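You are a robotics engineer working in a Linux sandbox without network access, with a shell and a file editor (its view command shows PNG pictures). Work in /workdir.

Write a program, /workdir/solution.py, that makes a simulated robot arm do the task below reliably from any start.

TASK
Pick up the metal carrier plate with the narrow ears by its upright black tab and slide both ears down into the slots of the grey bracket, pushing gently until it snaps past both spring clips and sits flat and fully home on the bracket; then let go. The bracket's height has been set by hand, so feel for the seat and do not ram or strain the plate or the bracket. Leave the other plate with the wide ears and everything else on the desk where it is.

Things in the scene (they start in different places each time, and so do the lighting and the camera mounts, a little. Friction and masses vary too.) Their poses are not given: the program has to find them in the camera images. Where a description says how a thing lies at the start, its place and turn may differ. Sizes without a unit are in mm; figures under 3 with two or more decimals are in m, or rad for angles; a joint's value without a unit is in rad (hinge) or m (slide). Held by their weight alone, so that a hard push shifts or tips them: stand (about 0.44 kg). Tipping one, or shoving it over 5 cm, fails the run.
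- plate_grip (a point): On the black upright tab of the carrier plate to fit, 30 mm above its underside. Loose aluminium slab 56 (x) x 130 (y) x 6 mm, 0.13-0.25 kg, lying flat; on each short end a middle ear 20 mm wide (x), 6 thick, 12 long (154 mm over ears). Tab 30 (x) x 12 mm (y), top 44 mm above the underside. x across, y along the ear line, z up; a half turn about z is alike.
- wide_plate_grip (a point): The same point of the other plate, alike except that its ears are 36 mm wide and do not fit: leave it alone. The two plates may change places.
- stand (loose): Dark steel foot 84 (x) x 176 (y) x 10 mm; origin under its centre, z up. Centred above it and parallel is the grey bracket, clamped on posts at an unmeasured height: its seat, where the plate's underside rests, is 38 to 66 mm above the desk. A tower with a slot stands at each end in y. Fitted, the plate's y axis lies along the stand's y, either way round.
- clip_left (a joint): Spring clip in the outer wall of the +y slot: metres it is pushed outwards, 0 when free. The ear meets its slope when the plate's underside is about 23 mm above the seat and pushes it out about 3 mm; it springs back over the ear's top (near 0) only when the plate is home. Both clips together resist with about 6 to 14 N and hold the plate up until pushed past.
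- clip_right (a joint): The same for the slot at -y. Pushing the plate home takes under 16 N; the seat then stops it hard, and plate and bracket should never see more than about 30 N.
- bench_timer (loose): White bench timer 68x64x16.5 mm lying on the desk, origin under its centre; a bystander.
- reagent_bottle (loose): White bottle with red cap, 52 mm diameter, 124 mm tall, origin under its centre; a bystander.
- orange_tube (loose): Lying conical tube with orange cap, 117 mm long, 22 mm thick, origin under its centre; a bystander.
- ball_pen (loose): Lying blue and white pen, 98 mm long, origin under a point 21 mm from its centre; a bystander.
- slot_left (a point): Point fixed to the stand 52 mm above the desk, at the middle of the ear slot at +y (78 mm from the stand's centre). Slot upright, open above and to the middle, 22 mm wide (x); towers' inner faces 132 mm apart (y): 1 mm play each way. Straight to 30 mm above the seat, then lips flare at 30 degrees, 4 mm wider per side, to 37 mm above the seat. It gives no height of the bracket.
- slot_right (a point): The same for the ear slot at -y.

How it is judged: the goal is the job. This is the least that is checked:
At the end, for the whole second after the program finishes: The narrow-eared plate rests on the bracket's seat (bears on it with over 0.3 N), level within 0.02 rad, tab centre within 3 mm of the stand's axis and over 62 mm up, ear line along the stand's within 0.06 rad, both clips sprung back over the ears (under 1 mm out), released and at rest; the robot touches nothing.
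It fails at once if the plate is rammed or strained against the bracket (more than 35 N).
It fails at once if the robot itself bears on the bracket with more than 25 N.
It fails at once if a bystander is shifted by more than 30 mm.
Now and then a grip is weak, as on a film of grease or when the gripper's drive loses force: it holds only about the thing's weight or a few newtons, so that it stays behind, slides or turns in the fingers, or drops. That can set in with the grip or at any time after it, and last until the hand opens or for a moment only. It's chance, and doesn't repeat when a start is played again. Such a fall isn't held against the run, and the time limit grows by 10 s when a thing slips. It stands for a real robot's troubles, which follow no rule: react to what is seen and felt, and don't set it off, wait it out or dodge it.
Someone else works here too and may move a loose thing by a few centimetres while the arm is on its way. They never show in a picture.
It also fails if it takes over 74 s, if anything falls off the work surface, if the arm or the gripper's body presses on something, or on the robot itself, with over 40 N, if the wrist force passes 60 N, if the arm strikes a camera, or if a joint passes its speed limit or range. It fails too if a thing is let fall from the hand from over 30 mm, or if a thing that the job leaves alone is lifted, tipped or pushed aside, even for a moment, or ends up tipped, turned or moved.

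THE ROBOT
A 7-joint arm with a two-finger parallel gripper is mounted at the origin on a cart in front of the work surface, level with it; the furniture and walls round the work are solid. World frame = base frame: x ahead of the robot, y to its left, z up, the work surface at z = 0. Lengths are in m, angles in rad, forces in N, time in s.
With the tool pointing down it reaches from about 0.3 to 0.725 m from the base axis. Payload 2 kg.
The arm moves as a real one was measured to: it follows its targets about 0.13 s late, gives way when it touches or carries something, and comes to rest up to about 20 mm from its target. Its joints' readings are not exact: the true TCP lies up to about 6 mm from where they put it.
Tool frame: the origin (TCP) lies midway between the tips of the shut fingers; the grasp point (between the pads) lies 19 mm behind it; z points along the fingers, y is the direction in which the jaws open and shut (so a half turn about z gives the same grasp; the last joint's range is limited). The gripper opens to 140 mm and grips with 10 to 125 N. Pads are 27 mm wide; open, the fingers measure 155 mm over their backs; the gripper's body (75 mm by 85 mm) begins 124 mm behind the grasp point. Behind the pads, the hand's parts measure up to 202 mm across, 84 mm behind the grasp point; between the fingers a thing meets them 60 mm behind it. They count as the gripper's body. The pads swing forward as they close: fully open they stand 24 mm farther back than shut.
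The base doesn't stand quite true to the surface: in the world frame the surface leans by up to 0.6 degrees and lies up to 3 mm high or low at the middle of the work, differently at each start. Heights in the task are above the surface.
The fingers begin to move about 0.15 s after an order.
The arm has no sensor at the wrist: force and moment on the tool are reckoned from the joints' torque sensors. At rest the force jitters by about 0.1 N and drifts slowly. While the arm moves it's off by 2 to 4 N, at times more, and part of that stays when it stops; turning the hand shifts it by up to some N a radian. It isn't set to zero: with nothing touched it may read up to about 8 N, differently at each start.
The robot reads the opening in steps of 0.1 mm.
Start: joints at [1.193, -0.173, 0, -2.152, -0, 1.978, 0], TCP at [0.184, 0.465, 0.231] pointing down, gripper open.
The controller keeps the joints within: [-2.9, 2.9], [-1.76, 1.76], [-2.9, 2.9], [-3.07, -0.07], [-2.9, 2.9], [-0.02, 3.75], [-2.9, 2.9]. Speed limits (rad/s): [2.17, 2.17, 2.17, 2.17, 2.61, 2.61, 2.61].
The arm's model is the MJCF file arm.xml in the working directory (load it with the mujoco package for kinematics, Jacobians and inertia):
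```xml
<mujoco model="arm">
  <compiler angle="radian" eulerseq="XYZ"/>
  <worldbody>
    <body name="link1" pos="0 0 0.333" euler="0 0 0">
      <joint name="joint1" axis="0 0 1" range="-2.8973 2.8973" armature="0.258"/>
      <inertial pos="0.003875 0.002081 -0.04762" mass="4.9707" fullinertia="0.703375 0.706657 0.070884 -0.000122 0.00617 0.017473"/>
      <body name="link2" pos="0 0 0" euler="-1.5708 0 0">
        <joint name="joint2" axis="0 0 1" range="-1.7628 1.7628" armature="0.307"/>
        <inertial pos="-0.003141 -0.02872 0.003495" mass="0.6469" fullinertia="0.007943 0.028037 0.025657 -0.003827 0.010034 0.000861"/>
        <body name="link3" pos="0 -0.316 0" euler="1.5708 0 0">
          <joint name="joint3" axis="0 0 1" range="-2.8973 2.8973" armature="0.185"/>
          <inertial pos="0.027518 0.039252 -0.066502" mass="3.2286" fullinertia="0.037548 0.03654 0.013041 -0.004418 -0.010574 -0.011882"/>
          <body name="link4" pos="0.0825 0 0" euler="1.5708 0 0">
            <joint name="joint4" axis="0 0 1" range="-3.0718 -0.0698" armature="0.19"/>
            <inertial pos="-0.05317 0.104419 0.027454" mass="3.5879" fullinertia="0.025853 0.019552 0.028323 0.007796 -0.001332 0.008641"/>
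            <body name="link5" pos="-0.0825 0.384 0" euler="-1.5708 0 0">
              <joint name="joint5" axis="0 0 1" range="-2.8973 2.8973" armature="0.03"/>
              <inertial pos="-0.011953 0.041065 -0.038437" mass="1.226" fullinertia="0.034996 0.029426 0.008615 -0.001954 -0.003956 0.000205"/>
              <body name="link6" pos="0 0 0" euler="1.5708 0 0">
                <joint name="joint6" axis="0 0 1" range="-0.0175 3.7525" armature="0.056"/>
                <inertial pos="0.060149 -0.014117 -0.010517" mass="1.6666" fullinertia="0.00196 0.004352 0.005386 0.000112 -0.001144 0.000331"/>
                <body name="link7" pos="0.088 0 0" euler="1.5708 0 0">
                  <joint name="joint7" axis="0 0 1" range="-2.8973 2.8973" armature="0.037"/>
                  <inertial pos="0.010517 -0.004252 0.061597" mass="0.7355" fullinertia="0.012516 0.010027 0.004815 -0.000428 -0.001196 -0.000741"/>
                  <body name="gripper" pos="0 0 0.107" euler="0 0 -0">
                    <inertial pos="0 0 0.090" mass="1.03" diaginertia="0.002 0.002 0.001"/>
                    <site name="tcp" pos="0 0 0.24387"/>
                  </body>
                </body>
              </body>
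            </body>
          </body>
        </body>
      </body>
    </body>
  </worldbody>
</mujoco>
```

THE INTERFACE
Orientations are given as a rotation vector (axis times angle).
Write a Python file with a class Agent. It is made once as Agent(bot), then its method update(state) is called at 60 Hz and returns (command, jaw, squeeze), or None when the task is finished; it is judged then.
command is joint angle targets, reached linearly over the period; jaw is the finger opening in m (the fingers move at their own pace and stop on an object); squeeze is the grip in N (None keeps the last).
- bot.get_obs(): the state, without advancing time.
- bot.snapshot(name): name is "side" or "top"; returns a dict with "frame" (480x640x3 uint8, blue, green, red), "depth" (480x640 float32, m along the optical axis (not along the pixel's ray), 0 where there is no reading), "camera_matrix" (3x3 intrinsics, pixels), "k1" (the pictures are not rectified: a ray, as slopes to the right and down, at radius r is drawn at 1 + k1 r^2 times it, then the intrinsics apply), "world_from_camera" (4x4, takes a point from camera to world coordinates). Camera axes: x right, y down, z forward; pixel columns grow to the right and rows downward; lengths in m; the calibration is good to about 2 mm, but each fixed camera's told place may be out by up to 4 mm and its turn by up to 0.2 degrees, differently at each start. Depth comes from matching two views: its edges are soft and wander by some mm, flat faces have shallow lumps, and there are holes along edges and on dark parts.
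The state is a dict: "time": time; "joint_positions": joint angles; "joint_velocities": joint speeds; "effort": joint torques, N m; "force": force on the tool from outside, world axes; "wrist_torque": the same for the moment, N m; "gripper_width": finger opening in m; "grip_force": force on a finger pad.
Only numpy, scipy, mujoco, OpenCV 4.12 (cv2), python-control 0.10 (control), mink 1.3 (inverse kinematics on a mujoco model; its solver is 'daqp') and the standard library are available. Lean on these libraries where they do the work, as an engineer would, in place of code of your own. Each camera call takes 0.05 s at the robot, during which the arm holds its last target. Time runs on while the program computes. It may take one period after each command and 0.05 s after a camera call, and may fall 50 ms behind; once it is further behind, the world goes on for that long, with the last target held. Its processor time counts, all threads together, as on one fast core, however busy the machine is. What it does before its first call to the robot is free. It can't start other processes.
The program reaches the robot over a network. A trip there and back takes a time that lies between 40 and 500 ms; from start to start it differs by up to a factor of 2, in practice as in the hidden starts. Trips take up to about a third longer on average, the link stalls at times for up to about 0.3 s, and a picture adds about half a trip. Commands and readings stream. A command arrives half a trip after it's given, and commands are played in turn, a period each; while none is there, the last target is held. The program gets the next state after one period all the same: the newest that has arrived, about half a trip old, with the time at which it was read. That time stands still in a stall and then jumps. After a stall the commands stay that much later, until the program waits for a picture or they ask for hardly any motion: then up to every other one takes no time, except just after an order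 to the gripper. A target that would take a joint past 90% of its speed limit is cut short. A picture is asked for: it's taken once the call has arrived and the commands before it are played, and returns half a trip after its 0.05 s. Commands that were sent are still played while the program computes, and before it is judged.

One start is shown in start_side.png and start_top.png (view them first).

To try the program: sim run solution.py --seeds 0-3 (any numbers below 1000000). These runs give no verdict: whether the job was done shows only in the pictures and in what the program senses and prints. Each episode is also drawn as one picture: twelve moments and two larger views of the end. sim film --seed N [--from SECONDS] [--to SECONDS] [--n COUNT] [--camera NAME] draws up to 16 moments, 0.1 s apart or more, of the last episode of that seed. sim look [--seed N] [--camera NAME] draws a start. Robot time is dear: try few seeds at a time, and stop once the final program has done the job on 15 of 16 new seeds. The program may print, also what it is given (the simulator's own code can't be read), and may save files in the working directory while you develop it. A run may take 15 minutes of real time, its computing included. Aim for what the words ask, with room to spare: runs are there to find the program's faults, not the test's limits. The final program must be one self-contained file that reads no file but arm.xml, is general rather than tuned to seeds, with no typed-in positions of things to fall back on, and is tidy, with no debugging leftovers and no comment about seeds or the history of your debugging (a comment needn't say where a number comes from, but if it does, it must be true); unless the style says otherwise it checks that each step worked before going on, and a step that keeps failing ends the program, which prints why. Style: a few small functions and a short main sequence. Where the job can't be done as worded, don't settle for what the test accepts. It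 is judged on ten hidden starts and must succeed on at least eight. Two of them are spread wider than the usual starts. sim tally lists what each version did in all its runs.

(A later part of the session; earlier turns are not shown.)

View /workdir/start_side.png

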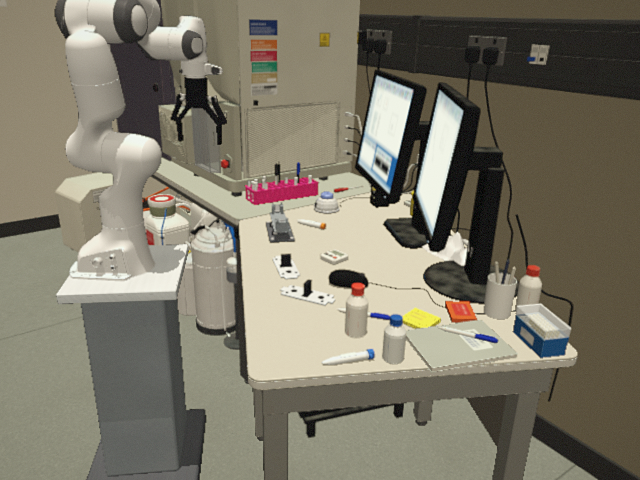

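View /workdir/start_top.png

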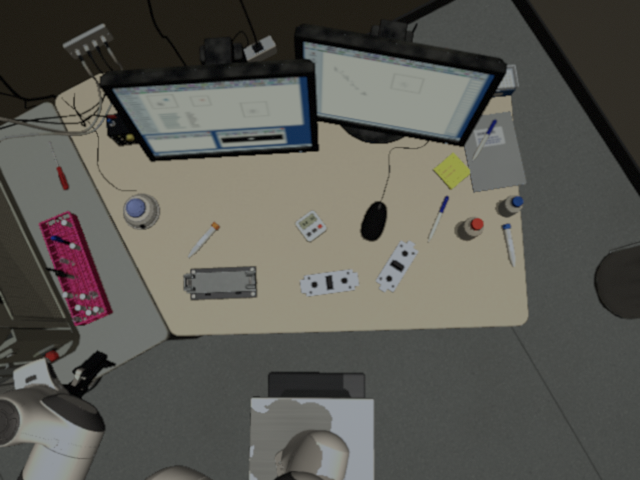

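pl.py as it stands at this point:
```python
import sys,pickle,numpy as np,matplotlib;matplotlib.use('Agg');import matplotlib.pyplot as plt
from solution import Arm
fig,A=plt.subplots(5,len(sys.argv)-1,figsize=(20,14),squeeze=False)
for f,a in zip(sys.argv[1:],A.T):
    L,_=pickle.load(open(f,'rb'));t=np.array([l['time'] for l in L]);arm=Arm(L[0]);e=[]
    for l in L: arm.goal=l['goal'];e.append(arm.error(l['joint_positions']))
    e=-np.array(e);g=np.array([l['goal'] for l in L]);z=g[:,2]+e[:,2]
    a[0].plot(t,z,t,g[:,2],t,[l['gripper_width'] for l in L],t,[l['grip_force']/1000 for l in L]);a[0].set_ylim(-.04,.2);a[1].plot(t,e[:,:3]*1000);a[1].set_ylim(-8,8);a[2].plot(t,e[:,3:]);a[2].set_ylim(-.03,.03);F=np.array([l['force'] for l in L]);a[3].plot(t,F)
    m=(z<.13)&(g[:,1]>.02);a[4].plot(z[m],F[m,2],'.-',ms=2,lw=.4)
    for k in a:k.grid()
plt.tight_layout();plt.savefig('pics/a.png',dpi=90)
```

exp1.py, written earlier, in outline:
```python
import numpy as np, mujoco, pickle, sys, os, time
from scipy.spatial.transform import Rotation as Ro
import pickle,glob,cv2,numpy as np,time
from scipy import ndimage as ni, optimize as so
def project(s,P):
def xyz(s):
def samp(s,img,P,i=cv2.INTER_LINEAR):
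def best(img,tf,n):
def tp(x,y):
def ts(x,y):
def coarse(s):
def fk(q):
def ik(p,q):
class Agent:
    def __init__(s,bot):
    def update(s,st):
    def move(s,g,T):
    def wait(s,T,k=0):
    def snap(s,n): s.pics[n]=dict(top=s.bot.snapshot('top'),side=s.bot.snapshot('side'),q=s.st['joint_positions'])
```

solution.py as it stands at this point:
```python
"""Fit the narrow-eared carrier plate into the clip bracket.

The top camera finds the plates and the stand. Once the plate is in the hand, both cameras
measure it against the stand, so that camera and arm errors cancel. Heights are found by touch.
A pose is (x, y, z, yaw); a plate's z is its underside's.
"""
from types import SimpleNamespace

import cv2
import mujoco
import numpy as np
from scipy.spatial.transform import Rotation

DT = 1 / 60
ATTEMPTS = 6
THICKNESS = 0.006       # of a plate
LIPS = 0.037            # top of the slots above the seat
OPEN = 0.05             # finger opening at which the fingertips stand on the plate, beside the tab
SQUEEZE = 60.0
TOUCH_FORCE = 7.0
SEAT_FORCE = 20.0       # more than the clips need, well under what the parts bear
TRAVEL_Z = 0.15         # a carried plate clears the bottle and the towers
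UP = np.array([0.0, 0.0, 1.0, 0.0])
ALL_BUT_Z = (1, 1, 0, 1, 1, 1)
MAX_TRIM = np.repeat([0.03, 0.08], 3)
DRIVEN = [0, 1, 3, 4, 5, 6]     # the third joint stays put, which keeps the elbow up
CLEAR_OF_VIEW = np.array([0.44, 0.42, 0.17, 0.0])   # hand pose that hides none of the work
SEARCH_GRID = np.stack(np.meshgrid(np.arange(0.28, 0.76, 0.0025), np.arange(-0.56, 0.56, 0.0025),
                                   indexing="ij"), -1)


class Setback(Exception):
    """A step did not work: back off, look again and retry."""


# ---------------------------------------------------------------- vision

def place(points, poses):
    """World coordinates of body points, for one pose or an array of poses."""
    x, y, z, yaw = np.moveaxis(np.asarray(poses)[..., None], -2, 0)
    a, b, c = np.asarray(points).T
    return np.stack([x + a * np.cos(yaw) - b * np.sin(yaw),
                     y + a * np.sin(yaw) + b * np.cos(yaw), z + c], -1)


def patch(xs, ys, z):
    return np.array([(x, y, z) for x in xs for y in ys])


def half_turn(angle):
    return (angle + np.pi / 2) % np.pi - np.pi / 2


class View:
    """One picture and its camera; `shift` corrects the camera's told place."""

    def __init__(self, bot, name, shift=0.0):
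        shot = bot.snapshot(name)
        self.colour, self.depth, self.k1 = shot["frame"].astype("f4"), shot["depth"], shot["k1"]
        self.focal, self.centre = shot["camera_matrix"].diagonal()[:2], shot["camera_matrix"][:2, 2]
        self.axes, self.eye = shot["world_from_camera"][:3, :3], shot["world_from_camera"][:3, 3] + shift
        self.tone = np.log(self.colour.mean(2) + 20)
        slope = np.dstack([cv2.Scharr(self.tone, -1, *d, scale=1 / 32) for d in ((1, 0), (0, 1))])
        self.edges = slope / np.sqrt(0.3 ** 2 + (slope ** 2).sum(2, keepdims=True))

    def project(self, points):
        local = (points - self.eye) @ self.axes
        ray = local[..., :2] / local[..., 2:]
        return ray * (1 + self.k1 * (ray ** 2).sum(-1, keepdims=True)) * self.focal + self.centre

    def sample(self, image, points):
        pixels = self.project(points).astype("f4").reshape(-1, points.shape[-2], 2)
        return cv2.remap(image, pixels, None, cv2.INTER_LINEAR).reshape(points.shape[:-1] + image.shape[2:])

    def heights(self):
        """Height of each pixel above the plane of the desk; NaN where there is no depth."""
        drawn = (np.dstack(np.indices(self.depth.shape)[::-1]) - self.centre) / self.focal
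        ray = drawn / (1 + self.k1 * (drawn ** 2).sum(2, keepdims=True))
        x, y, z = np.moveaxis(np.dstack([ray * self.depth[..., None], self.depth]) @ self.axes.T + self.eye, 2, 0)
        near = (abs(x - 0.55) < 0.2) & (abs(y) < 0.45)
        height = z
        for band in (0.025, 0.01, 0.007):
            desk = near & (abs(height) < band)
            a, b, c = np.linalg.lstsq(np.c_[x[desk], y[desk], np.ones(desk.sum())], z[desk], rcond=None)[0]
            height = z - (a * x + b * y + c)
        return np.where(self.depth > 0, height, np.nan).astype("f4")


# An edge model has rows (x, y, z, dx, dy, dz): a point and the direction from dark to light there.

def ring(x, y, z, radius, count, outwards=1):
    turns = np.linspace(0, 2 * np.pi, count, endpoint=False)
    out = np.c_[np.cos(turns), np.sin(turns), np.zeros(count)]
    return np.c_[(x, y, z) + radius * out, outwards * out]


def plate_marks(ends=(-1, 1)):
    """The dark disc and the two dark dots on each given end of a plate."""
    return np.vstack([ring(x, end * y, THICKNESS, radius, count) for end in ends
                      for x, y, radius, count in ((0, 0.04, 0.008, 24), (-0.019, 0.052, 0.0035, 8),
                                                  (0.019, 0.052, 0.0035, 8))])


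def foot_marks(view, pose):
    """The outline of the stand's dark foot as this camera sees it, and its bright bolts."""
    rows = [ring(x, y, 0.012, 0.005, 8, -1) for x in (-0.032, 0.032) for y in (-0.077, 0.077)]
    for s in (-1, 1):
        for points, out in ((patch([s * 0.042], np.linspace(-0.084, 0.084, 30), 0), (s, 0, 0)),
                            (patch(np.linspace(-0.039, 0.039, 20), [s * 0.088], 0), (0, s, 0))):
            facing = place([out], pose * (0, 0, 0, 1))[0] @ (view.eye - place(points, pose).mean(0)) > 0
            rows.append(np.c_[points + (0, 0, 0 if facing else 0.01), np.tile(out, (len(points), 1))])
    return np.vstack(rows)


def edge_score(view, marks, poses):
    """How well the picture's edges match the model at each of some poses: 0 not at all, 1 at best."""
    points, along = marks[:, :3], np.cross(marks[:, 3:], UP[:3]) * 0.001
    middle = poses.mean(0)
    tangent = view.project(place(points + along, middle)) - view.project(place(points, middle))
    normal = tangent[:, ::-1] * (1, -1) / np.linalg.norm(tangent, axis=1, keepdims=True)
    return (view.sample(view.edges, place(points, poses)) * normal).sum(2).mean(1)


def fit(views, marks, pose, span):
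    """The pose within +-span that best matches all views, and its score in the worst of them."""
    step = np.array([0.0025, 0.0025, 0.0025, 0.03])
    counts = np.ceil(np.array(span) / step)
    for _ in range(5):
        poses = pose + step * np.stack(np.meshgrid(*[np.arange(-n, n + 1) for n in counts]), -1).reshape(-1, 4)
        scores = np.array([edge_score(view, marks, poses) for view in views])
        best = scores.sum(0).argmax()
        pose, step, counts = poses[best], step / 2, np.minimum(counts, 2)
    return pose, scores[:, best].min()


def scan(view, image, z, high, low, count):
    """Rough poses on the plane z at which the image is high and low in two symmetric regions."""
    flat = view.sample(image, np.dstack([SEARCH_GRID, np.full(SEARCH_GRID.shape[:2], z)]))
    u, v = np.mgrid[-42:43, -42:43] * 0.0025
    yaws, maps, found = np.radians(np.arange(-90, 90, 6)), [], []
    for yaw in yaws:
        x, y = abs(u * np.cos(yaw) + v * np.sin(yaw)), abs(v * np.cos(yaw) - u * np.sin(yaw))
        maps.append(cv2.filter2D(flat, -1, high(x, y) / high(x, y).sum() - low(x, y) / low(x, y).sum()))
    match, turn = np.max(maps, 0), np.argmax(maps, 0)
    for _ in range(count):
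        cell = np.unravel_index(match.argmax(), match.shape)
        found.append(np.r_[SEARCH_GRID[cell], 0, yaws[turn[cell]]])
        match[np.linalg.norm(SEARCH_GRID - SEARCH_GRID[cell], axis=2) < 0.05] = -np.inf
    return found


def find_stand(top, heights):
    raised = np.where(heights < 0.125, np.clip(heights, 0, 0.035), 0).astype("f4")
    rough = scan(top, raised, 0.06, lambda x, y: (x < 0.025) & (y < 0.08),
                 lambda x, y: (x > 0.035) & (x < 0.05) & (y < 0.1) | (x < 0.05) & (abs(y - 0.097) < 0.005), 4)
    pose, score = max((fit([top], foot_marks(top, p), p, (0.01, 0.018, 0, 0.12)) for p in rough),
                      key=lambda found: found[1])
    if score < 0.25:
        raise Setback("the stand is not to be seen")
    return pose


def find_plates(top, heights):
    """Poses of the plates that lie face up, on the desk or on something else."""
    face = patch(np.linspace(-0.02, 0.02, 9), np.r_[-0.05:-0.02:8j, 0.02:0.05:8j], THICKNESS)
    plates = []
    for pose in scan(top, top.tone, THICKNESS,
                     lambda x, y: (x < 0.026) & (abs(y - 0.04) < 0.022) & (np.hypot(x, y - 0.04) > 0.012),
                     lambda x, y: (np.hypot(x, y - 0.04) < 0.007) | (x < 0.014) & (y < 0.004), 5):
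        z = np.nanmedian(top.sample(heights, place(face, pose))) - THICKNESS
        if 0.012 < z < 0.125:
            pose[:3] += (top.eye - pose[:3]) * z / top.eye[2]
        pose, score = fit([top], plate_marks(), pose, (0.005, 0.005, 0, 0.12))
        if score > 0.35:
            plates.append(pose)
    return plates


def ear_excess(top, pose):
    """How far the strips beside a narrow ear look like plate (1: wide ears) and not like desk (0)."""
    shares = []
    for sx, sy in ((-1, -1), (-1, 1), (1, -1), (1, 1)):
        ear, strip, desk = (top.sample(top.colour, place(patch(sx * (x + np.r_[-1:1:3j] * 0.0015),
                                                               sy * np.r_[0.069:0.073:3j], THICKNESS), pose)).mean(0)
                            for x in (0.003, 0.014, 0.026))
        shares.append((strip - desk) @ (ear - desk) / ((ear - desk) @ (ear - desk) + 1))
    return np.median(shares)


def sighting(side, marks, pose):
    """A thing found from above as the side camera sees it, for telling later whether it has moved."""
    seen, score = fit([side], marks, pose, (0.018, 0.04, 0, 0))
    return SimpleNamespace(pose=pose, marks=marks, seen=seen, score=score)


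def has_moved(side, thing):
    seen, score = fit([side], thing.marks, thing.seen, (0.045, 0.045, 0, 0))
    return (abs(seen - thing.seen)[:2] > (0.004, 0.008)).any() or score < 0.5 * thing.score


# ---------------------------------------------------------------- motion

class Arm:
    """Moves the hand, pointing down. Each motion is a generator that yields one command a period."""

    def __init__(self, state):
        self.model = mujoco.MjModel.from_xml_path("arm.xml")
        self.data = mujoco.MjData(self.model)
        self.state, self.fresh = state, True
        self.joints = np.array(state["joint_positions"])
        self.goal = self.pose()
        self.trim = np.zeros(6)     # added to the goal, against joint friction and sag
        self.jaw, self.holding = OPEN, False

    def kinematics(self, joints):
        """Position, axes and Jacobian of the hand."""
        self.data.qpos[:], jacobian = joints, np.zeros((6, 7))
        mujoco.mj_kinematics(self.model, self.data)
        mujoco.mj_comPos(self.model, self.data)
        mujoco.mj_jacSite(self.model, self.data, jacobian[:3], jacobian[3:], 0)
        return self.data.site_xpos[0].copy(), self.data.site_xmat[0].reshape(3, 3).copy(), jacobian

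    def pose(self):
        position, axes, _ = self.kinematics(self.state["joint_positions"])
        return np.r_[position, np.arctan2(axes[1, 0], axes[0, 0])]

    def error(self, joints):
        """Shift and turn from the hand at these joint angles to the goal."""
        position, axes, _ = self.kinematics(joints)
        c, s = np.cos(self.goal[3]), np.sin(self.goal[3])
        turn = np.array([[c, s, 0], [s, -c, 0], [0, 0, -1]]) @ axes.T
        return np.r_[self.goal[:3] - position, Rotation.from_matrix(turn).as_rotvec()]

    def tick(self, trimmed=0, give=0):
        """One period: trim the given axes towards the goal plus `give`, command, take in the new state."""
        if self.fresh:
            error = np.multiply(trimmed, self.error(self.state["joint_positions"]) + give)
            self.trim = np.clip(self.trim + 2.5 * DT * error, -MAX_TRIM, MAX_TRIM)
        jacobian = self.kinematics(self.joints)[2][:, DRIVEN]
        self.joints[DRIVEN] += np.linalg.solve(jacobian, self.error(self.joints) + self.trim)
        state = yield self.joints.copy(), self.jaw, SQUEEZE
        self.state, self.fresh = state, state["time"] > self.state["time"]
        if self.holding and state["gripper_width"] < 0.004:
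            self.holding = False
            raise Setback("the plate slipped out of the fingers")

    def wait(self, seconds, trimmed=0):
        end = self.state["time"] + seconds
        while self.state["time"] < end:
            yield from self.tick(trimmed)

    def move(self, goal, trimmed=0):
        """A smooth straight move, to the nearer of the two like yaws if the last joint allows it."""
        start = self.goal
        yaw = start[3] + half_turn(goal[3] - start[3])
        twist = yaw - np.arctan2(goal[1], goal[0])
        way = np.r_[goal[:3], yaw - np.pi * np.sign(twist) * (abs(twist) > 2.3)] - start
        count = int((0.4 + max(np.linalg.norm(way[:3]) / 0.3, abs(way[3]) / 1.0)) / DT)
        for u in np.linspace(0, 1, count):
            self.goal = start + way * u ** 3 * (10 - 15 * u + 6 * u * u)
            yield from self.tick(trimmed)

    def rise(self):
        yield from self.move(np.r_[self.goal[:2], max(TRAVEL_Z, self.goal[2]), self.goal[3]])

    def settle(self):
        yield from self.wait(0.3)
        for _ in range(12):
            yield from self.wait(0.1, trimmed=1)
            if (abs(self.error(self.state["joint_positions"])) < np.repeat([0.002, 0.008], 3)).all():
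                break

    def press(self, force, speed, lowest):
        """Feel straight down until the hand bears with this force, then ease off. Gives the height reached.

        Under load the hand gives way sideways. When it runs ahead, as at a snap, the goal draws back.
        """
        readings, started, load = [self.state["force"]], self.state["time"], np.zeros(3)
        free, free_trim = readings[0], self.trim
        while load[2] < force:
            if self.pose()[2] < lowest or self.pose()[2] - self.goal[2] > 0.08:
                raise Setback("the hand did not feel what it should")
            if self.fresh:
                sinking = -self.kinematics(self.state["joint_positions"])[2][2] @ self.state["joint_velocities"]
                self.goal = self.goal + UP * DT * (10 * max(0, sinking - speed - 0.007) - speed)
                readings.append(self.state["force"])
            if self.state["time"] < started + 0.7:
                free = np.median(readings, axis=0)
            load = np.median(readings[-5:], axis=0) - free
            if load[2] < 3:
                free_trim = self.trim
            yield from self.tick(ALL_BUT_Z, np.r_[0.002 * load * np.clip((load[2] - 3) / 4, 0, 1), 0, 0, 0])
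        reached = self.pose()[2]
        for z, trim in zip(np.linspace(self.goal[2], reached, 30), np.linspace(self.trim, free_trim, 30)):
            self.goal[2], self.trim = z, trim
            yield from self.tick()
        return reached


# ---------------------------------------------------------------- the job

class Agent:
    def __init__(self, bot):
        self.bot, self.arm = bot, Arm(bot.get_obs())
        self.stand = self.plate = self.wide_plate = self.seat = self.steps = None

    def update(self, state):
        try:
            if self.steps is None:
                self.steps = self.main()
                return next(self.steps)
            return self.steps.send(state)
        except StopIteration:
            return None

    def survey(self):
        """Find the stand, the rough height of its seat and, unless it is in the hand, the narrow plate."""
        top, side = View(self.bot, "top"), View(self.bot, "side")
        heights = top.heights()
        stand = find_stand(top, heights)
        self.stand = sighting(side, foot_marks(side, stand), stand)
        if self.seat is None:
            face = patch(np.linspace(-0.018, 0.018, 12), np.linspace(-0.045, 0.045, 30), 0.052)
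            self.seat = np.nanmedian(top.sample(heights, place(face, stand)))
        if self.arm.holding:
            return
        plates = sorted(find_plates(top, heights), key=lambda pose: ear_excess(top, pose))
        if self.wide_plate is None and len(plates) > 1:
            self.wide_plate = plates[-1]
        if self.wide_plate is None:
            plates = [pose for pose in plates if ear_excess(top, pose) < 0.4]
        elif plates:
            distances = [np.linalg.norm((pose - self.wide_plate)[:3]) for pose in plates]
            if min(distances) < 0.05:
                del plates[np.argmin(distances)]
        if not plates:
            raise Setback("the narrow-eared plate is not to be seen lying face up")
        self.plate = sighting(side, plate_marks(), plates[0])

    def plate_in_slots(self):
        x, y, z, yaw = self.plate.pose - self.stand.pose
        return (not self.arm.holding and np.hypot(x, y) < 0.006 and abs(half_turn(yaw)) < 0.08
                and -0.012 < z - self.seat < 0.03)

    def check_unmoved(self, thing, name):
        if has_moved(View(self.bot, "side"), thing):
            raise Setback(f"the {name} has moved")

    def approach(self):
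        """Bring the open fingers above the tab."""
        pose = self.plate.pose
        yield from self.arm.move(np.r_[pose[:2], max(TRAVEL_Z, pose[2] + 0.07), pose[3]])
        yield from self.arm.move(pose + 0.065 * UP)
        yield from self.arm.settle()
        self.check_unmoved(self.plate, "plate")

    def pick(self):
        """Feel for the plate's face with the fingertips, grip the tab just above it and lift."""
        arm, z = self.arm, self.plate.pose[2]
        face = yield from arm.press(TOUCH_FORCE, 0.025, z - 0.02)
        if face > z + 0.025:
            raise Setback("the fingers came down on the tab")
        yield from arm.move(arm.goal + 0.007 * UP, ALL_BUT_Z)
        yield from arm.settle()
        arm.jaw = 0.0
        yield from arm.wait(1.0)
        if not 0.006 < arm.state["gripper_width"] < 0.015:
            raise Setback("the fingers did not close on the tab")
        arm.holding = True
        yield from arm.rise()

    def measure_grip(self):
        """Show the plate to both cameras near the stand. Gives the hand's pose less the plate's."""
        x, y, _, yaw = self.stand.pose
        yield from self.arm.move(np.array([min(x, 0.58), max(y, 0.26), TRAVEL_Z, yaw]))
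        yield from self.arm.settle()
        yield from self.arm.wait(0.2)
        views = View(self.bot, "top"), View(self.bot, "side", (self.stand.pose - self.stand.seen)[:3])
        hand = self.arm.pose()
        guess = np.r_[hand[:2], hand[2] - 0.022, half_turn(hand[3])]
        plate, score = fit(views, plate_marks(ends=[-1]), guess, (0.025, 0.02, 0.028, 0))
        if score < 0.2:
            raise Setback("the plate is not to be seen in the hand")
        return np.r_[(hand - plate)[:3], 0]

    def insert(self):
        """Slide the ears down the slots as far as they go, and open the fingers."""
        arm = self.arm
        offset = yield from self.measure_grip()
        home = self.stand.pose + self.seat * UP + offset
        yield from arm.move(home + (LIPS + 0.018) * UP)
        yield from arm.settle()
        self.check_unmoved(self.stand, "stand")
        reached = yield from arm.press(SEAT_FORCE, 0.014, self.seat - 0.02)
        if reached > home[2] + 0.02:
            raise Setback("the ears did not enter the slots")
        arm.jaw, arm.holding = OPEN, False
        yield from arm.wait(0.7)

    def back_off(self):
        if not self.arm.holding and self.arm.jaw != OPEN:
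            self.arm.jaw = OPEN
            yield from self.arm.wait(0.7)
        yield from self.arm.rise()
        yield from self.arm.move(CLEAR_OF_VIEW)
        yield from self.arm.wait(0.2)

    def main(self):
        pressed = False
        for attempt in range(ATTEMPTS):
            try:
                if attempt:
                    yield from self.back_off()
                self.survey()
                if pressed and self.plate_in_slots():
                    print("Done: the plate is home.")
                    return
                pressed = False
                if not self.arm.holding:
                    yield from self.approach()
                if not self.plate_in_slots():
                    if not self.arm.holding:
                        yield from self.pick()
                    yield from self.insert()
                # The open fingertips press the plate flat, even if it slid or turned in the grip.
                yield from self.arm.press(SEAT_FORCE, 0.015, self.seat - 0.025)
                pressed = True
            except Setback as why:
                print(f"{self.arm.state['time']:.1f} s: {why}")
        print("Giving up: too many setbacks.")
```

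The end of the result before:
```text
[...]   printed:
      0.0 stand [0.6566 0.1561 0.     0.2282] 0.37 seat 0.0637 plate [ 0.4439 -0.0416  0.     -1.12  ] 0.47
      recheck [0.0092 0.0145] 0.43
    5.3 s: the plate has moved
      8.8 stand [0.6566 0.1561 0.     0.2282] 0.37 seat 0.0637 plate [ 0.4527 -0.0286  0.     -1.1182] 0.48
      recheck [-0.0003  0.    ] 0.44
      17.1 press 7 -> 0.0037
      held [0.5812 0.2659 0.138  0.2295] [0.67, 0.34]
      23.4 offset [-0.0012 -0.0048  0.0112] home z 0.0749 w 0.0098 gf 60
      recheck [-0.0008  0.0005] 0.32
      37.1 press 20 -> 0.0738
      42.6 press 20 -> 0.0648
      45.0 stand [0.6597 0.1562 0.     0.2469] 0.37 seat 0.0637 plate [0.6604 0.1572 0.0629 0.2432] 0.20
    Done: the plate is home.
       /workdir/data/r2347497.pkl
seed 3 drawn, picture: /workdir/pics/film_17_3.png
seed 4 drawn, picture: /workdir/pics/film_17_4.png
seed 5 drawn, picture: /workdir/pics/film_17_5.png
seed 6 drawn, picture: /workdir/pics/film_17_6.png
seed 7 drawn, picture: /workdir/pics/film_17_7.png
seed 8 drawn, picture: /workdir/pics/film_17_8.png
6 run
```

```bash
cd /workdir; python pl.py data/r2338957.pkl data/r2338210.pkl data/r2347497.pkl; cat > imp.py <<'E'
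import pickle,numpy as np,glob,sys
from exp1 import fk
for f in sorted(glob.glob('data/r*.pkl')):
    L,_=pickle.load(open(f,'rb'));W=np.array([l['force'] for l in L]);K=[fk(l['joint_positions']) for l in L]
    z=np.array([k[0][2] for k in K]);v=np.array([(k[2]@l['joint_velocities'])[2] for k,l in zip(K,L)]);g=np.array([l['goal'] for l in L]);w=np.array([l['gripper_width'] for l in L])
    idx=np.where((w<.02)&(w>.005)&(g[:,1]>.05)&(g[:,2]<z-.002)&(z<.125))[0];zm=z[idx].min();i=idx[z[idx]<zm+.0007][0];qd=abs(np.array([l['joint_velocities'] for l in L])).max(0)
    b=np.median(W[idx[:60]],0);j=idx[np.argmin(g[idx,2])]
    print(f,'impact v %.0f'%(v[i-4:i+1].min()*1e3),'spike %.0f'%(W[i-3:i+6,2].max()-b[2]),'clip %.1f'%(W[idx[0]:i-3,2].max()-b[2]),'end',np.round(W[j]-b,1),np.round(qd,1))
E
mv imp.py impact.py; python impact.py
```

View /workdir/pics/a.png

```text
data/r2337637.pkl impact v -2 spike 1 clip 5.2 end [ 0.1  0.4 19.5] [1.3 0.6 0.1 0.7 0.  0.9 2.2]
data/r2337809.pkl impact v -1 spike 3 clip 6.1 end [-1.4  0.1 19.4] [1.4 0.8 0.1 0.6 0.2 0.8 0.6]
data/r2338210.pkl impact v -1 spike 1 clip 4.5 end [ 0.4  0.9 20.1] [1.5 0.7 0.1 0.8 0.  0.9 1.6]
data/r2338957.pkl impact v -1 spike 1 clip 7.2 end [-0.7  0.4 19.6] [1.2 0.6 0.1 0.7 0.1 0.9 0.8]
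data/r2344928.pkl impact v -16 spike 5 clip 7.6 end [-1.9 -0.3 20.4] [1.5 1.  0.1 0.9 0.1 0.7 0.7]
data/r2347497.pkl impact v -1 spike 0 clip 3.8 end [ 2.   0.1 18.4] [1.2 0.6 0.1 0.8 0.  0.9 2.3]
```

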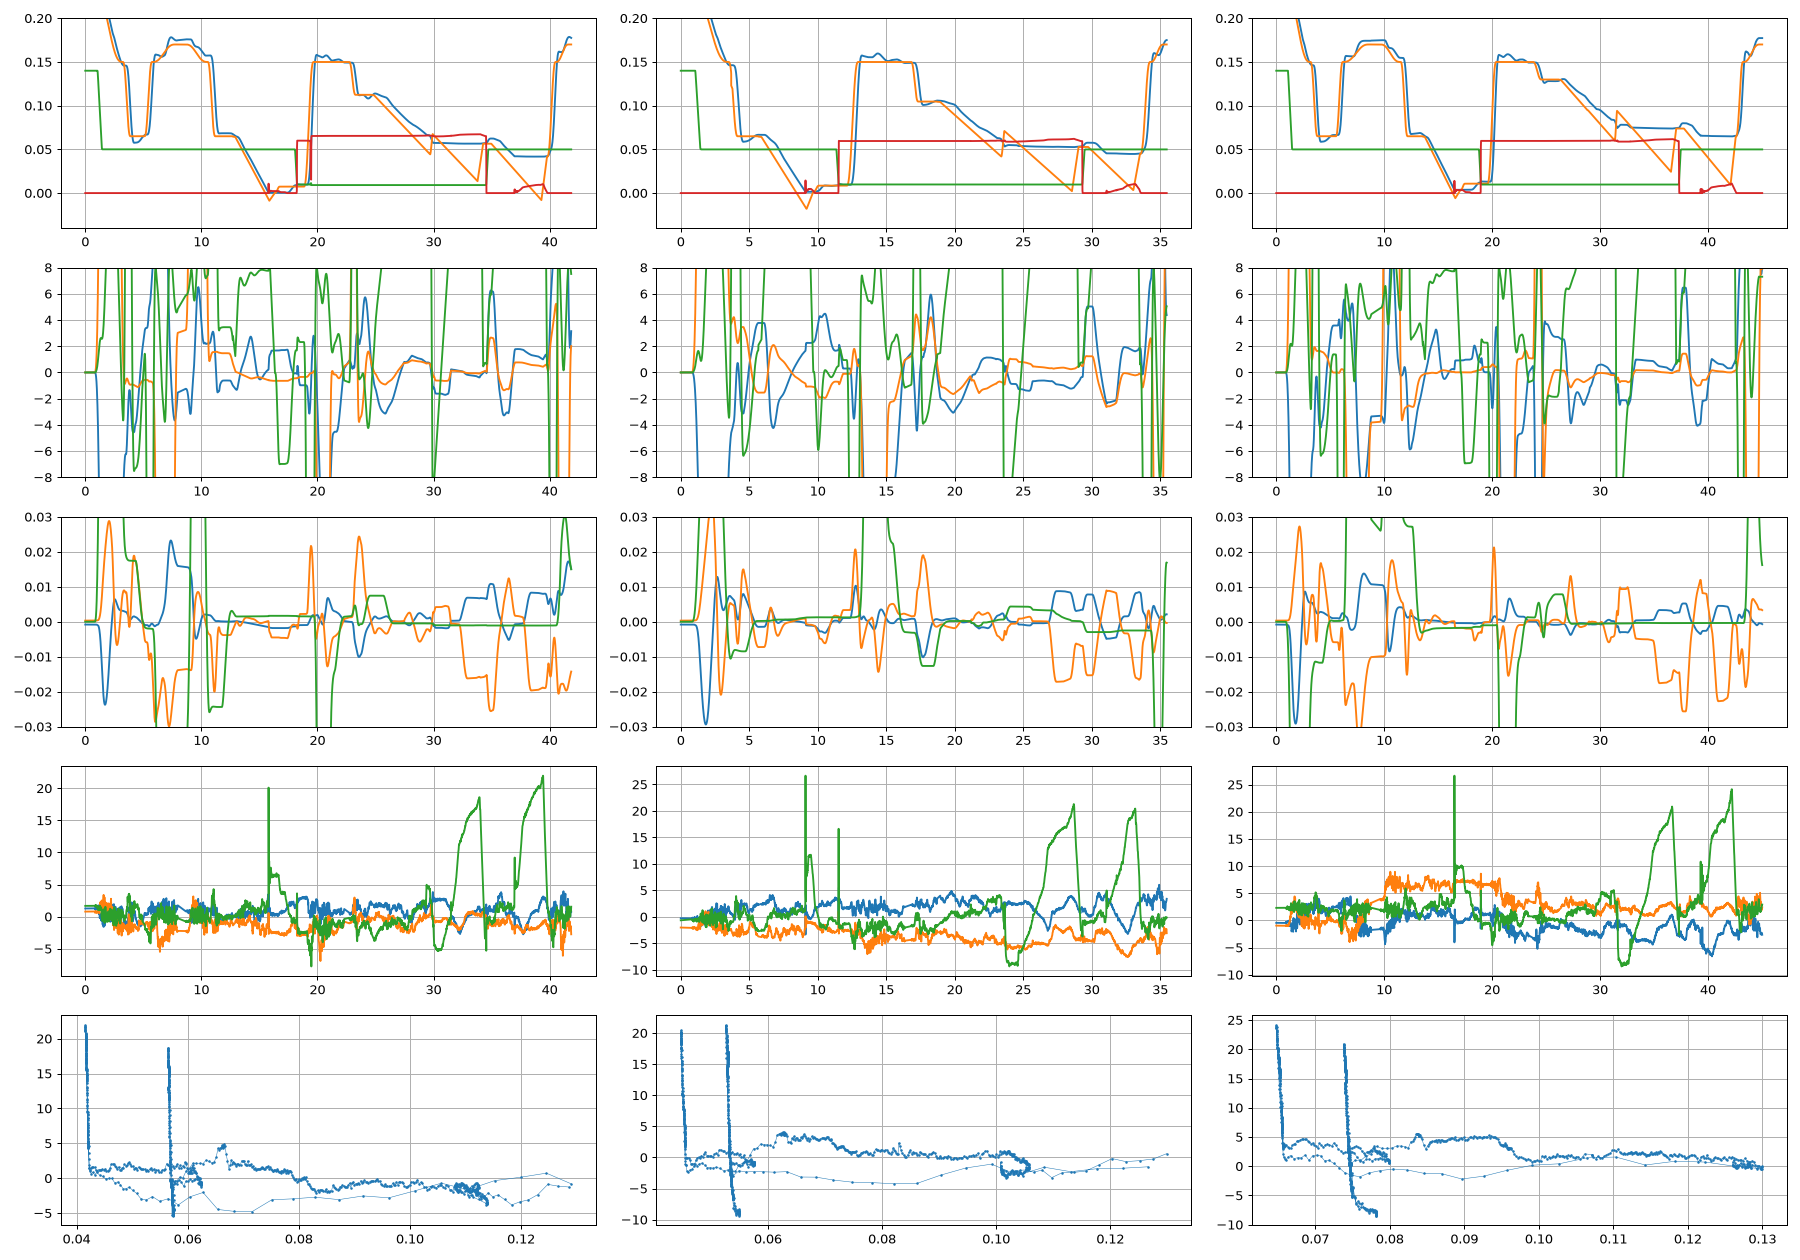

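```bash
cd /workdir; cat > pl2.py <<'E'
import sys,pickle,numpy as np,matplotlib;matplotlib.use('Agg');import matplotlib.pyplot as plt
from solution import Arm
fig,A=plt.subplots(7,len(sys.argv)-1,figsize=(20,16),squeeze=False)
for f,a in zip(sys.argv[1:],A.T):
    L,_=pickle.load(open(f,'rb'));L=[l for l in L if L[-1]['time']-17<l['time']<L[-1]['time']-2];t=np.array([l['time'] for l in L]);arm=Arm(L[0]);e=[]
    for l in L: arm.goal=l['goal'];e.append(arm.error(l['joint_positions']))
    e=-np.array(e);g=np.array([l['goal'] for l in L]);z=g[:,2]+e[:,2];T=np.array([l['trim'] for l in L])
    a[0].plot(t,z,t,g[:,2]);a[1].plot(t,e[:,:2]*1000);a[2].plot(t,e[:,3:]);a[3].plot(t,[l['force'] for l in L]);a[4].plot(t,[l['wrist_torque'] for l in L]);a[5].plot(t,T[:,:3]*1e3);a[6].plot(t,T[:,3:])
    for k,n in zip(a,'z xy rot F M trim trimrot'.split()):k.grid();k.set_ylabel(n)
plt.tight_layout();plt.savefig('pics/a.png',dpi=90)
E
python pl2.py data/r2338957.pkl data/r2338210.pkl data/r2347497.pkl
```

View /workdir/pics/a.png

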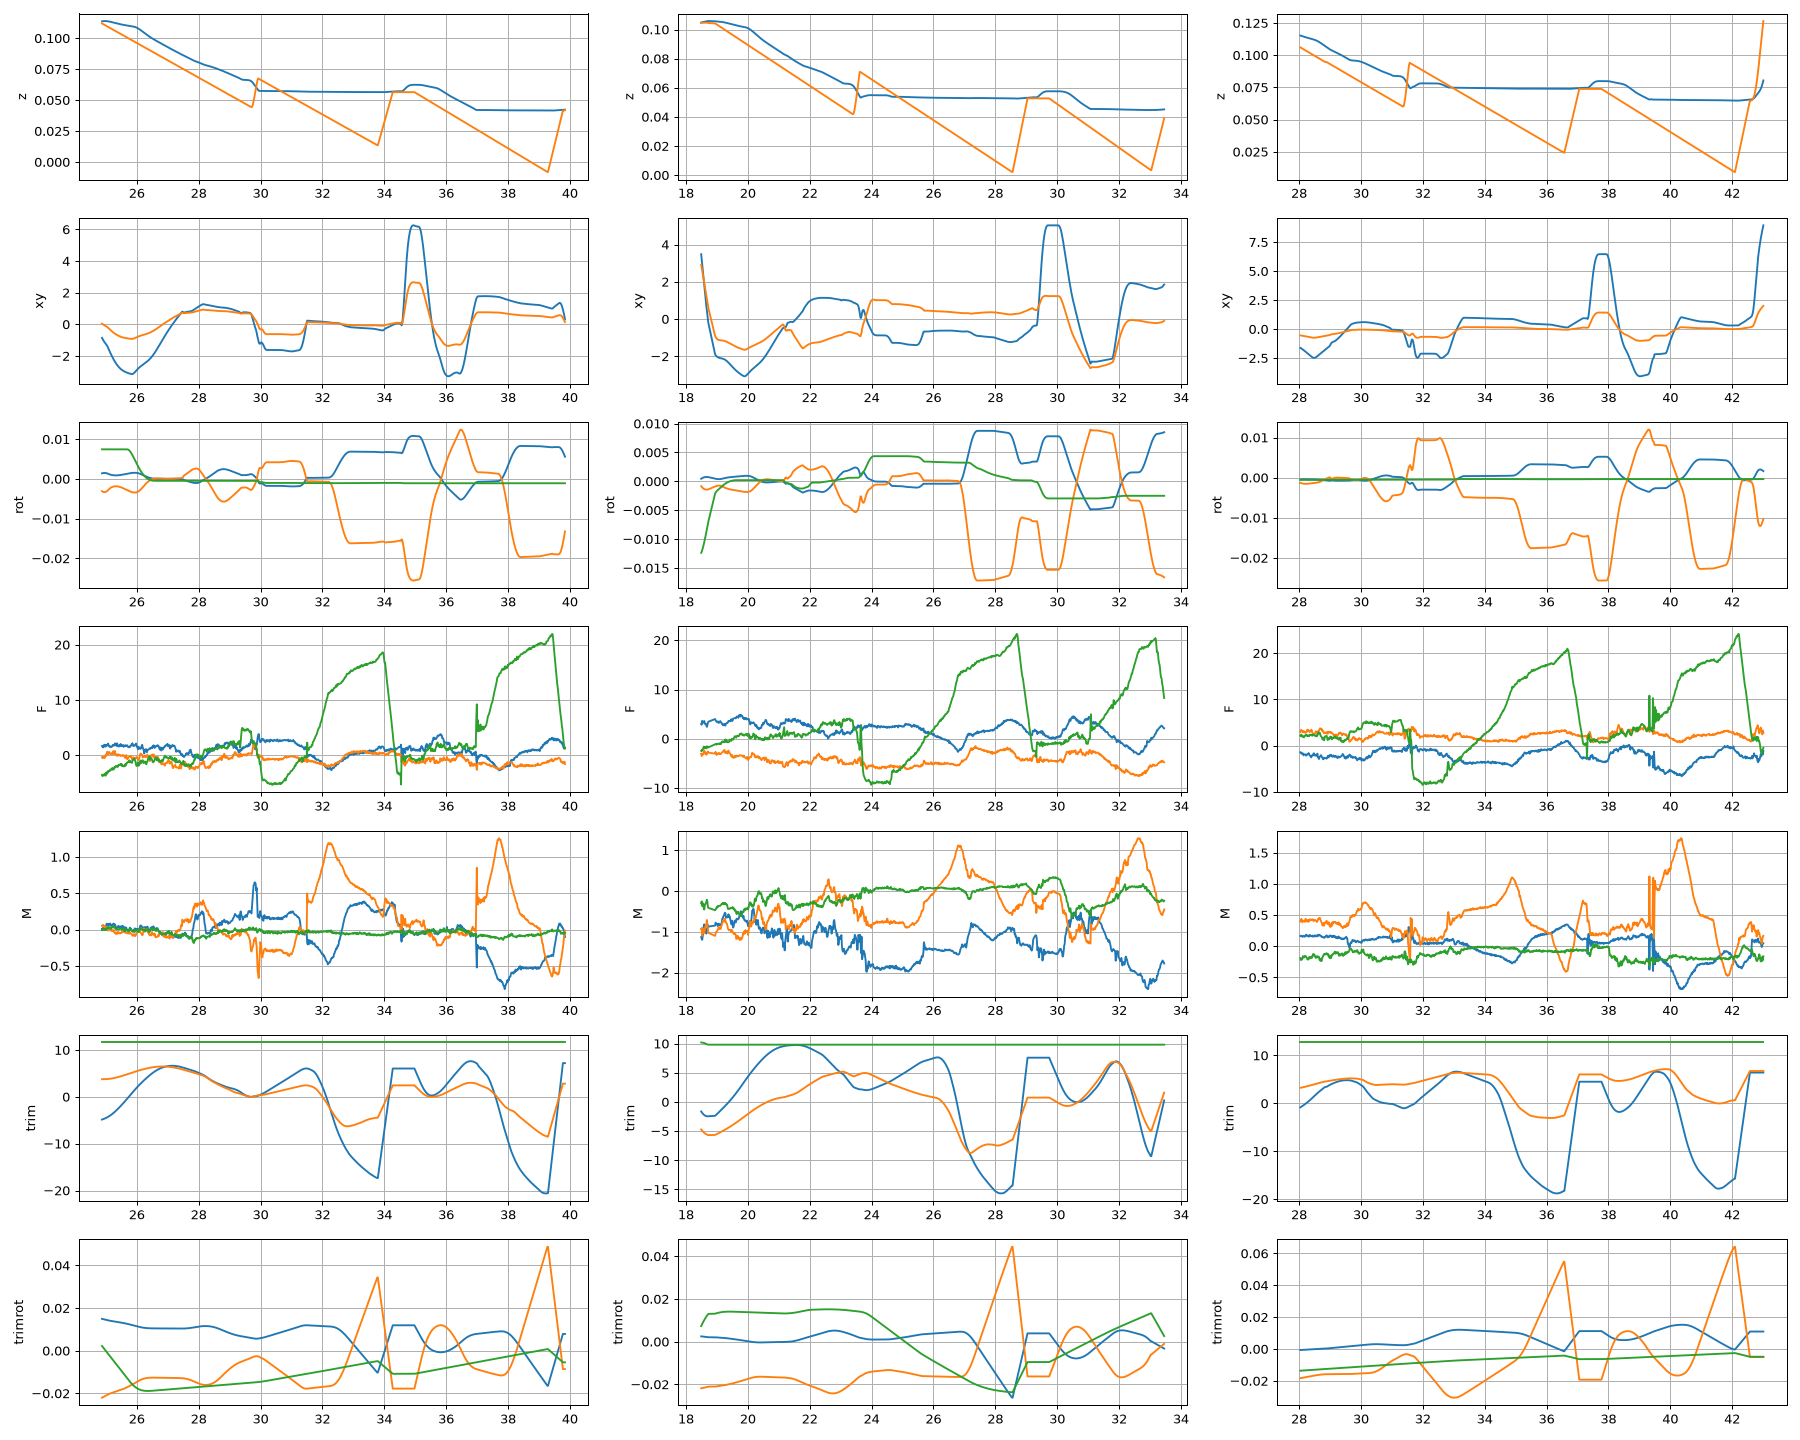

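```bash
cd /workdir; python - <<'E'
s=open('solution.py').read()
def R(a,b):
    global s
    assert s.count(a)==1,a
    s=s.replace(a,b)
R('''        free, free_trim = readings[0], self.trim
''','''        self.goal, self.trim = self.goal + UP * self.trim[2], self.trim * ALL_BUT_Z
        free, free_trim = readings[0], self.trim
''')
R('''                self.goal = self.goal + UP * DT * (10 * max(0, sinking - speed - 0.007) - speed)
''','''                brake = min(10 * DT * (sinking - speed - 0.007), self.pose()[2] - self.goal[2])
                self.goal[2] += max(brake, 0) - speed * DT
''')
R('''            if self.pose()[2] < lowest or self.pose()[2] - self.goal[2] > 0.08:''','''            if self.pose()[2] < lowest or self.pose()[2] - self.goal[2] > 0.065:''')
R('''        count = int((0.4 + max(np.linalg.norm(way[:3]) / 0.3, abs(way[3]) / 1.0)) / DT)
''','''        wrist_turn = way[3] - bearing + np.arctan2(start[1], start[0])
        count = int((0.4 + max(np.linalg.norm(way[:3]) / 0.3, abs(wrist_turn) / 0.85)) / DT)
''')
R('''        start = self.goal
''','''        start, bearing = self.goal, np.arctan2(goal[1], goal[0])
''')
R("twist = yaw - np.arctan2(goal[1], goal[0])","twist = yaw - bearing")
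R('''def has_moved(side, thing):
''','''def has_moved(side, thing):
    if thing.score < 0.26:      # too much of it is hidden to tell
        return False
''')
R('''    def plate_in_slots(self):
''','''    def plate_in_slots(self, above_seat=0.03):
''')
R("z - self.seat < 0.03)","z - self.seat < above_seat)")
R("if pressed and self.plate_in_slots():","if pressed and self.plate_in_slots(above_seat=0.007):")
R('''            raise Setback("the plate is not to be seen in the hand")
''','''            yield from self.put_back()
            raise Setback("the plate did not sit properly in the hand")
''')
R('''    def measure_grip(self):''','''    def release(self):
        self.arm.jaw, self.arm.holding = OPEN, False
        yield from self.arm.wait(0.7)

    def put_back(self):
        yield from self.hover(self.plate.pose)
        yield from self.arm.press(TOUCH_FORCE, 0.02, self.plate.pose[2] - 0.02)
        yield from self.release()

    def measure_grip(self):''')
R('''    def approach(self):
        """Bring the open fingers above the tab."""
        pose = self.plate.pose
''','''    def hover(self, pose):
        """Bring the fingers above the tab of a plate at this pose."""
''')
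R('''        self.check_unmoved(self.plate, "plate")
''','')
R('''        face = yield from arm.press(TOUCH_FORCE, 0.025, z - 0.02)
''','''        yield from self.hover(self.plate.pose)
        self.check_unmoved(self.plate, "plate")
        face = yield from arm.press(TOUCH_FORCE, 0.02, z - 0.02)
''')
R('''        arm.jaw, arm.holding = OPEN, False
        yield from arm.wait(0.7)
''','''        yield from self.release()
''')
R('''            self.arm.jaw = OPEN
            yield from self.arm.wait(0.7)
''','''            yield from self.release()
''')
R('''                if not self.arm.holding:
                    yield from self.approach()
                if not self.plate_in_slots():
''','''                if self.plate_in_slots():
                    yield from self.hover(self.plate.pose)
                else:
''')
open('solution.py','w').write(s)
E
rm data/r*; cat solution.py hook.py > dev.py; sim run dev.py --seeds 9-16 | grep -v drawn
```

```text
seed 9: ran (51.46 s, 1.4 s of it while the program computed)
  peaks (forces smoothed over 0.04 s; joint_speed as a share of its limit): {'wrist_N': 25.65, 'joint_speed': 0.81}; upsets: ['plate was moved 22 mm at 3.7 s']
  printed:
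      0.0 stand [0.6889 0.077  0.     0.2113] 0.39 seat 0.0566 plate [ 0.3884 -0.4448  0.      0.1028] 0.46
      recheck [-0.0191 -0.0105] 0.41
    5.9 s: the plate has moved
      10.2 stand [0.6889 0.077  0.     0.2113] 0.39 seat 0.0566 plate [ 0.3694 -0.4555  0.      0.101 ] 0.46
      recheck [-0.0002  0.0003] 0.46
      20.6 press 7 -> 0.0057
      held [0.5762 0.2652 0.1393 0.2106] [0.67, 0.35]
      28.6 offset [ 0.0053 -0.0039  0.0093] home z 0.0659 w 0.0097 gf 60
      recheck [0.0003 0.0006] 0.36
      40.3 press 20 -> 0.0683
      46.4 press 20 -> 0.0594
      49.1 stand [0.683  0.0769 0.     0.2151] 0.41 seat 0.0566 plate [0.6839 0.0769 0.0568 0.2188] 0.16
    Done: the plate is home.
       /workdir/data/r2367744.pkl
seed 10: ran (34.38 s, 0.92 s of it while the program computed)
  peaks (forces smoothed over 0.04 s; joint_speed as a share of its limit): {'wrist_N': 20.92, 'joint_speed': 0.6}
  printed:
      0.0 stand [ 0.548   0.1898  0.     -0.2823] 0.30 seat 0.0532 plate [ 0.4322 -0.0908  0.      0.3535] 0.35
      recheck [0.0002 0.    ] 0.36
      10.1 press 7 -> 0.0057
      held [ 0.5439  0.2672  0.1369 -0.2845] [0.61, 0.26]
      16.6 offset [ 0.0042 -0.0081  0.0125] home z 0.0657 w 0.0097 gf 60
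      recheck [0.0002 0.    ] 0.23
      26.1 press 20 -> 0.0677
      30.1 press 20 -> 0.0582
      32.3 stand [ 0.5484  0.19    0.     -0.2785] 0.31 seat 0.0532 plate [ 0.5504  0.1907  0.051  -0.2748] 0.11
    Done: the plate is home.
       /workdir/data/r2364636.pkl
seed 11: ran (38.04 s, 1.16 s of it while the program computed)
  peaks (forces smoothed over 0.04 s; joint_speed as a share of its limit): {'wrist_N': 21.8, 'joint_speed': 0.64}
  printed:
      0.0 stand [ 0.513   0.2855  0.     -0.3779] 0.27 seat 0.0400 plate [ 0.4581 -0.2013  0.      1.367 ] 0.52
      recheck [0.0002 0.0002] 0.52
      10.2 press 7 -> 0.0009
      held [ 0.5064  0.2889  0.1414 -0.3769] [0.65, 0.3]
      17.0 offset [ 0.0061 -0.0019  0.0075] home z 0.0475 w 0.0098 gf 60
      recheck [0.     0.0002] 0.26
      26.8 press 20 -> 0.0507
      30.8 press 20 -> 0.0417
      35.7 stand [ 0.5127  0.2856  0.     -0.376 ] 0.25 seat 0.0400 plate [ 0.5124  0.2856  0.041  -0.3629] 0.11
    Done: the plate is home.
       /workdir/data/r2365142.pkl
seed 12: ran (34.35 s, 0.87 s of it while the program computed)
  peaks (forces smoothed over 0.04 s; joint_speed as a share of its limit): {'wrist_N': 20.96, 'joint_speed': 0.77}
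  printed:
      0.0 stand [ 0.4936  0.1673  0.     -0.2598] 0.45 seat 0.0455 plate [ 0.3898 -0.3428  0.     -0.1832] 0.48
      recheck [-0.0002  0.0003] 0.47
      9.9 press 7 -> 0.0053
      held [ 0.4909  0.2678  0.1376 -0.2618] [0.54, 0.39]
      16.8 offset [ 0.0027 -0.0073  0.012 ] home z 0.0575 w 0.0098 gf 60
      recheck [0. 0.] 0.41
      26.3 press 20 -> 0.0596
      29.9 press 20 -> 0.0512
      32.1 stand [ 0.4936  0.1673  0.     -0.2579] 0.44 seat 0.0455 plate [ 0.4947  0.1676  0.0465 -0.256 ] 0.31
    Done: the plate is home.
       /workdir/data/r2364484.pkl
seed 13: ran (46.03 s, 1.75 s of it while the program computed)
  peaks (forces smoothed over 0.04 s; joint_speed as a share of its limit): {'wrist_N': 22.15, 'joint_speed': 0.65}; upsets: ['plate was moved 32 mm at 3.1 s']
  printed:
      0.0 stand [ 0.613   0.2223  0.     -0.1907] 0.46 seat 0.0373 plate [ 0.4416 -0.1852  0.     -0.0841] 0.32
      recheck [-0.0173 -0.0259] 0.33
    5.5 s: the plate has moved
      9.0 stand [ 0.613   0.2223  0.     -0.1907] 0.46 seat 0.0373 plate [ 0.4241 -0.2122  0.     -0.0785] 0.34
      recheck [0.     0.0008] 0.32
      19.0 press 7 -> 0.0039
      held [ 0.5782  0.2687  0.1297 -0.1937] [0.55, 0.37]
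      25.9 offset [ 0.0016 -0.0069  0.019 ] home z 0.0564 w 0.0091 gf 65
      recheck [-0.0002  0.0003] 0.43
      37.2 press 20 -> 0.0589
      41.5 press 20 -> 0.0442
      43.8 stand [ 0.6131  0.2223  0.     -0.1907] 0.40 seat 0.0373 plate [ 0.6144  0.2225  0.0401 -0.1907] 0.16
    Done: the plate is home.
       /workdir/data/r2372545.pkl
seed 14: ran (37.61 s, 0.91 s of it while the program computed)
  peaks (forces smoothed over 0.04 s; joint_speed as a share of its limit): {'wrist_N': 24.37, 'joint_speed': 0.7}
  printed:
      0.0 stand [0.6456 0.2344 0.     0.2917] 0.41 seat 0.0549 plate [ 0.425  -0.2597  0.      1.0659] 0.65
      recheck [0.     0.0002] 0.62
      10.0 press 7 -> 0.0037
      held [0.5715 0.269  0.1381 0.2896] [0.67, 0.35]
      17.2 offset [ 0.0091 -0.0089  0.0109] home z 0.0658 w 0.0105 gf 39
      recheck [0.0002 0.0008] 0.37
      28.8 press 20 -> 0.0608
      33.2 press 20 -> 0.0587
      35.4 stand [0.6464 0.2345 0.     0.2935] 0.42 seat 0.0549 plate [0.6455 0.2337 0.0545 0.2973] 0.16
    Done: the plate is home.
       /workdir/data/r2371830.pkl
seed 15: ran (35.14 s, 1.35 s of it while the program computed)
  peaks (forces smoothed over 0.04 s; joint_speed as a share of its limit): {'wrist_N': 19.89, 'joint_speed': 0.54}
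  printed:
      0.0 stand [ 0.5895  0.1948  0.     -0.3629] 0.44 seat 0.0537 plate [0.4209 0.0219 0.     0.7387] 0.50
      recheck [-0.0002  0.0008] 0.47
      9.4 press 7 -> 0.0012
      held [ 0.5754  0.2695  0.1363 -0.3635] [0.62, 0.23]
      16.2 offset [ 0.0055 -0.0097  0.0129] home z 0.0667 w 0.0098 gf 60
      recheck [ 0.     -0.0003] 0.43
      26.6 press 20 -> 0.0656
      30.6 press 20 -> 0.0566
      32.8 stand [ 0.5903  0.1947  0.     -0.3608] 0.44 seat 0.0537 plate [ 0.5918  0.195   0.054  -0.361 ] 0.22
    Done: the plate is home.
       /workdir/data/r2371376.pkl
seed 16: ran (45.71 s, 1.39 s of it while the program computed)
  peaks (forces smoothed over 0.04 s; joint_speed as a share of its limit): {'wrist_N': 22.18, 'joint_speed': 0.65}; upsets: ['plate was moved 20 mm at 3.0 s']
  printed:
      0.0 stand [ 0.6595  0.1511  0.     -0.1197] 0.51 seat 0.0555 plate [ 0.5056 -0.3278  0.     -0.3348] 0.48
      recheck [ 0.0198 -0.0036] 0.46
    5.5 s: the plate has moved
      9.4 stand [ 0.6595  0.1511  0.     -0.1197] 0.51 seat 0.0555 plate [ 0.5253 -0.3317  0.     -0.3329] 0.48
      recheck [0.     0.0002] 0.46
      19.2 press 7 -> 0.0078
      held [ 0.5755  0.2638  0.1364 -0.1216] [0.6, 0.37]
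      26.7 offset [ 0.0048 -0.0014  0.0129] home z 0.0685 w 0.0098 gf 60
      recheck [0. 0.] 0.49
      36.8 press 20 -> 0.0688
      41.1 press 20 -> 0.0608
      43.6 stand [ 0.6605  0.1512  0.     -0.116 ] 0.49 seat 0.0555 plate [ 0.6613  0.1516  0.0549 -0.1141] 0.16
    Done: the plate is home.
       /workdir/data/r2375983.pkl
8 run
```

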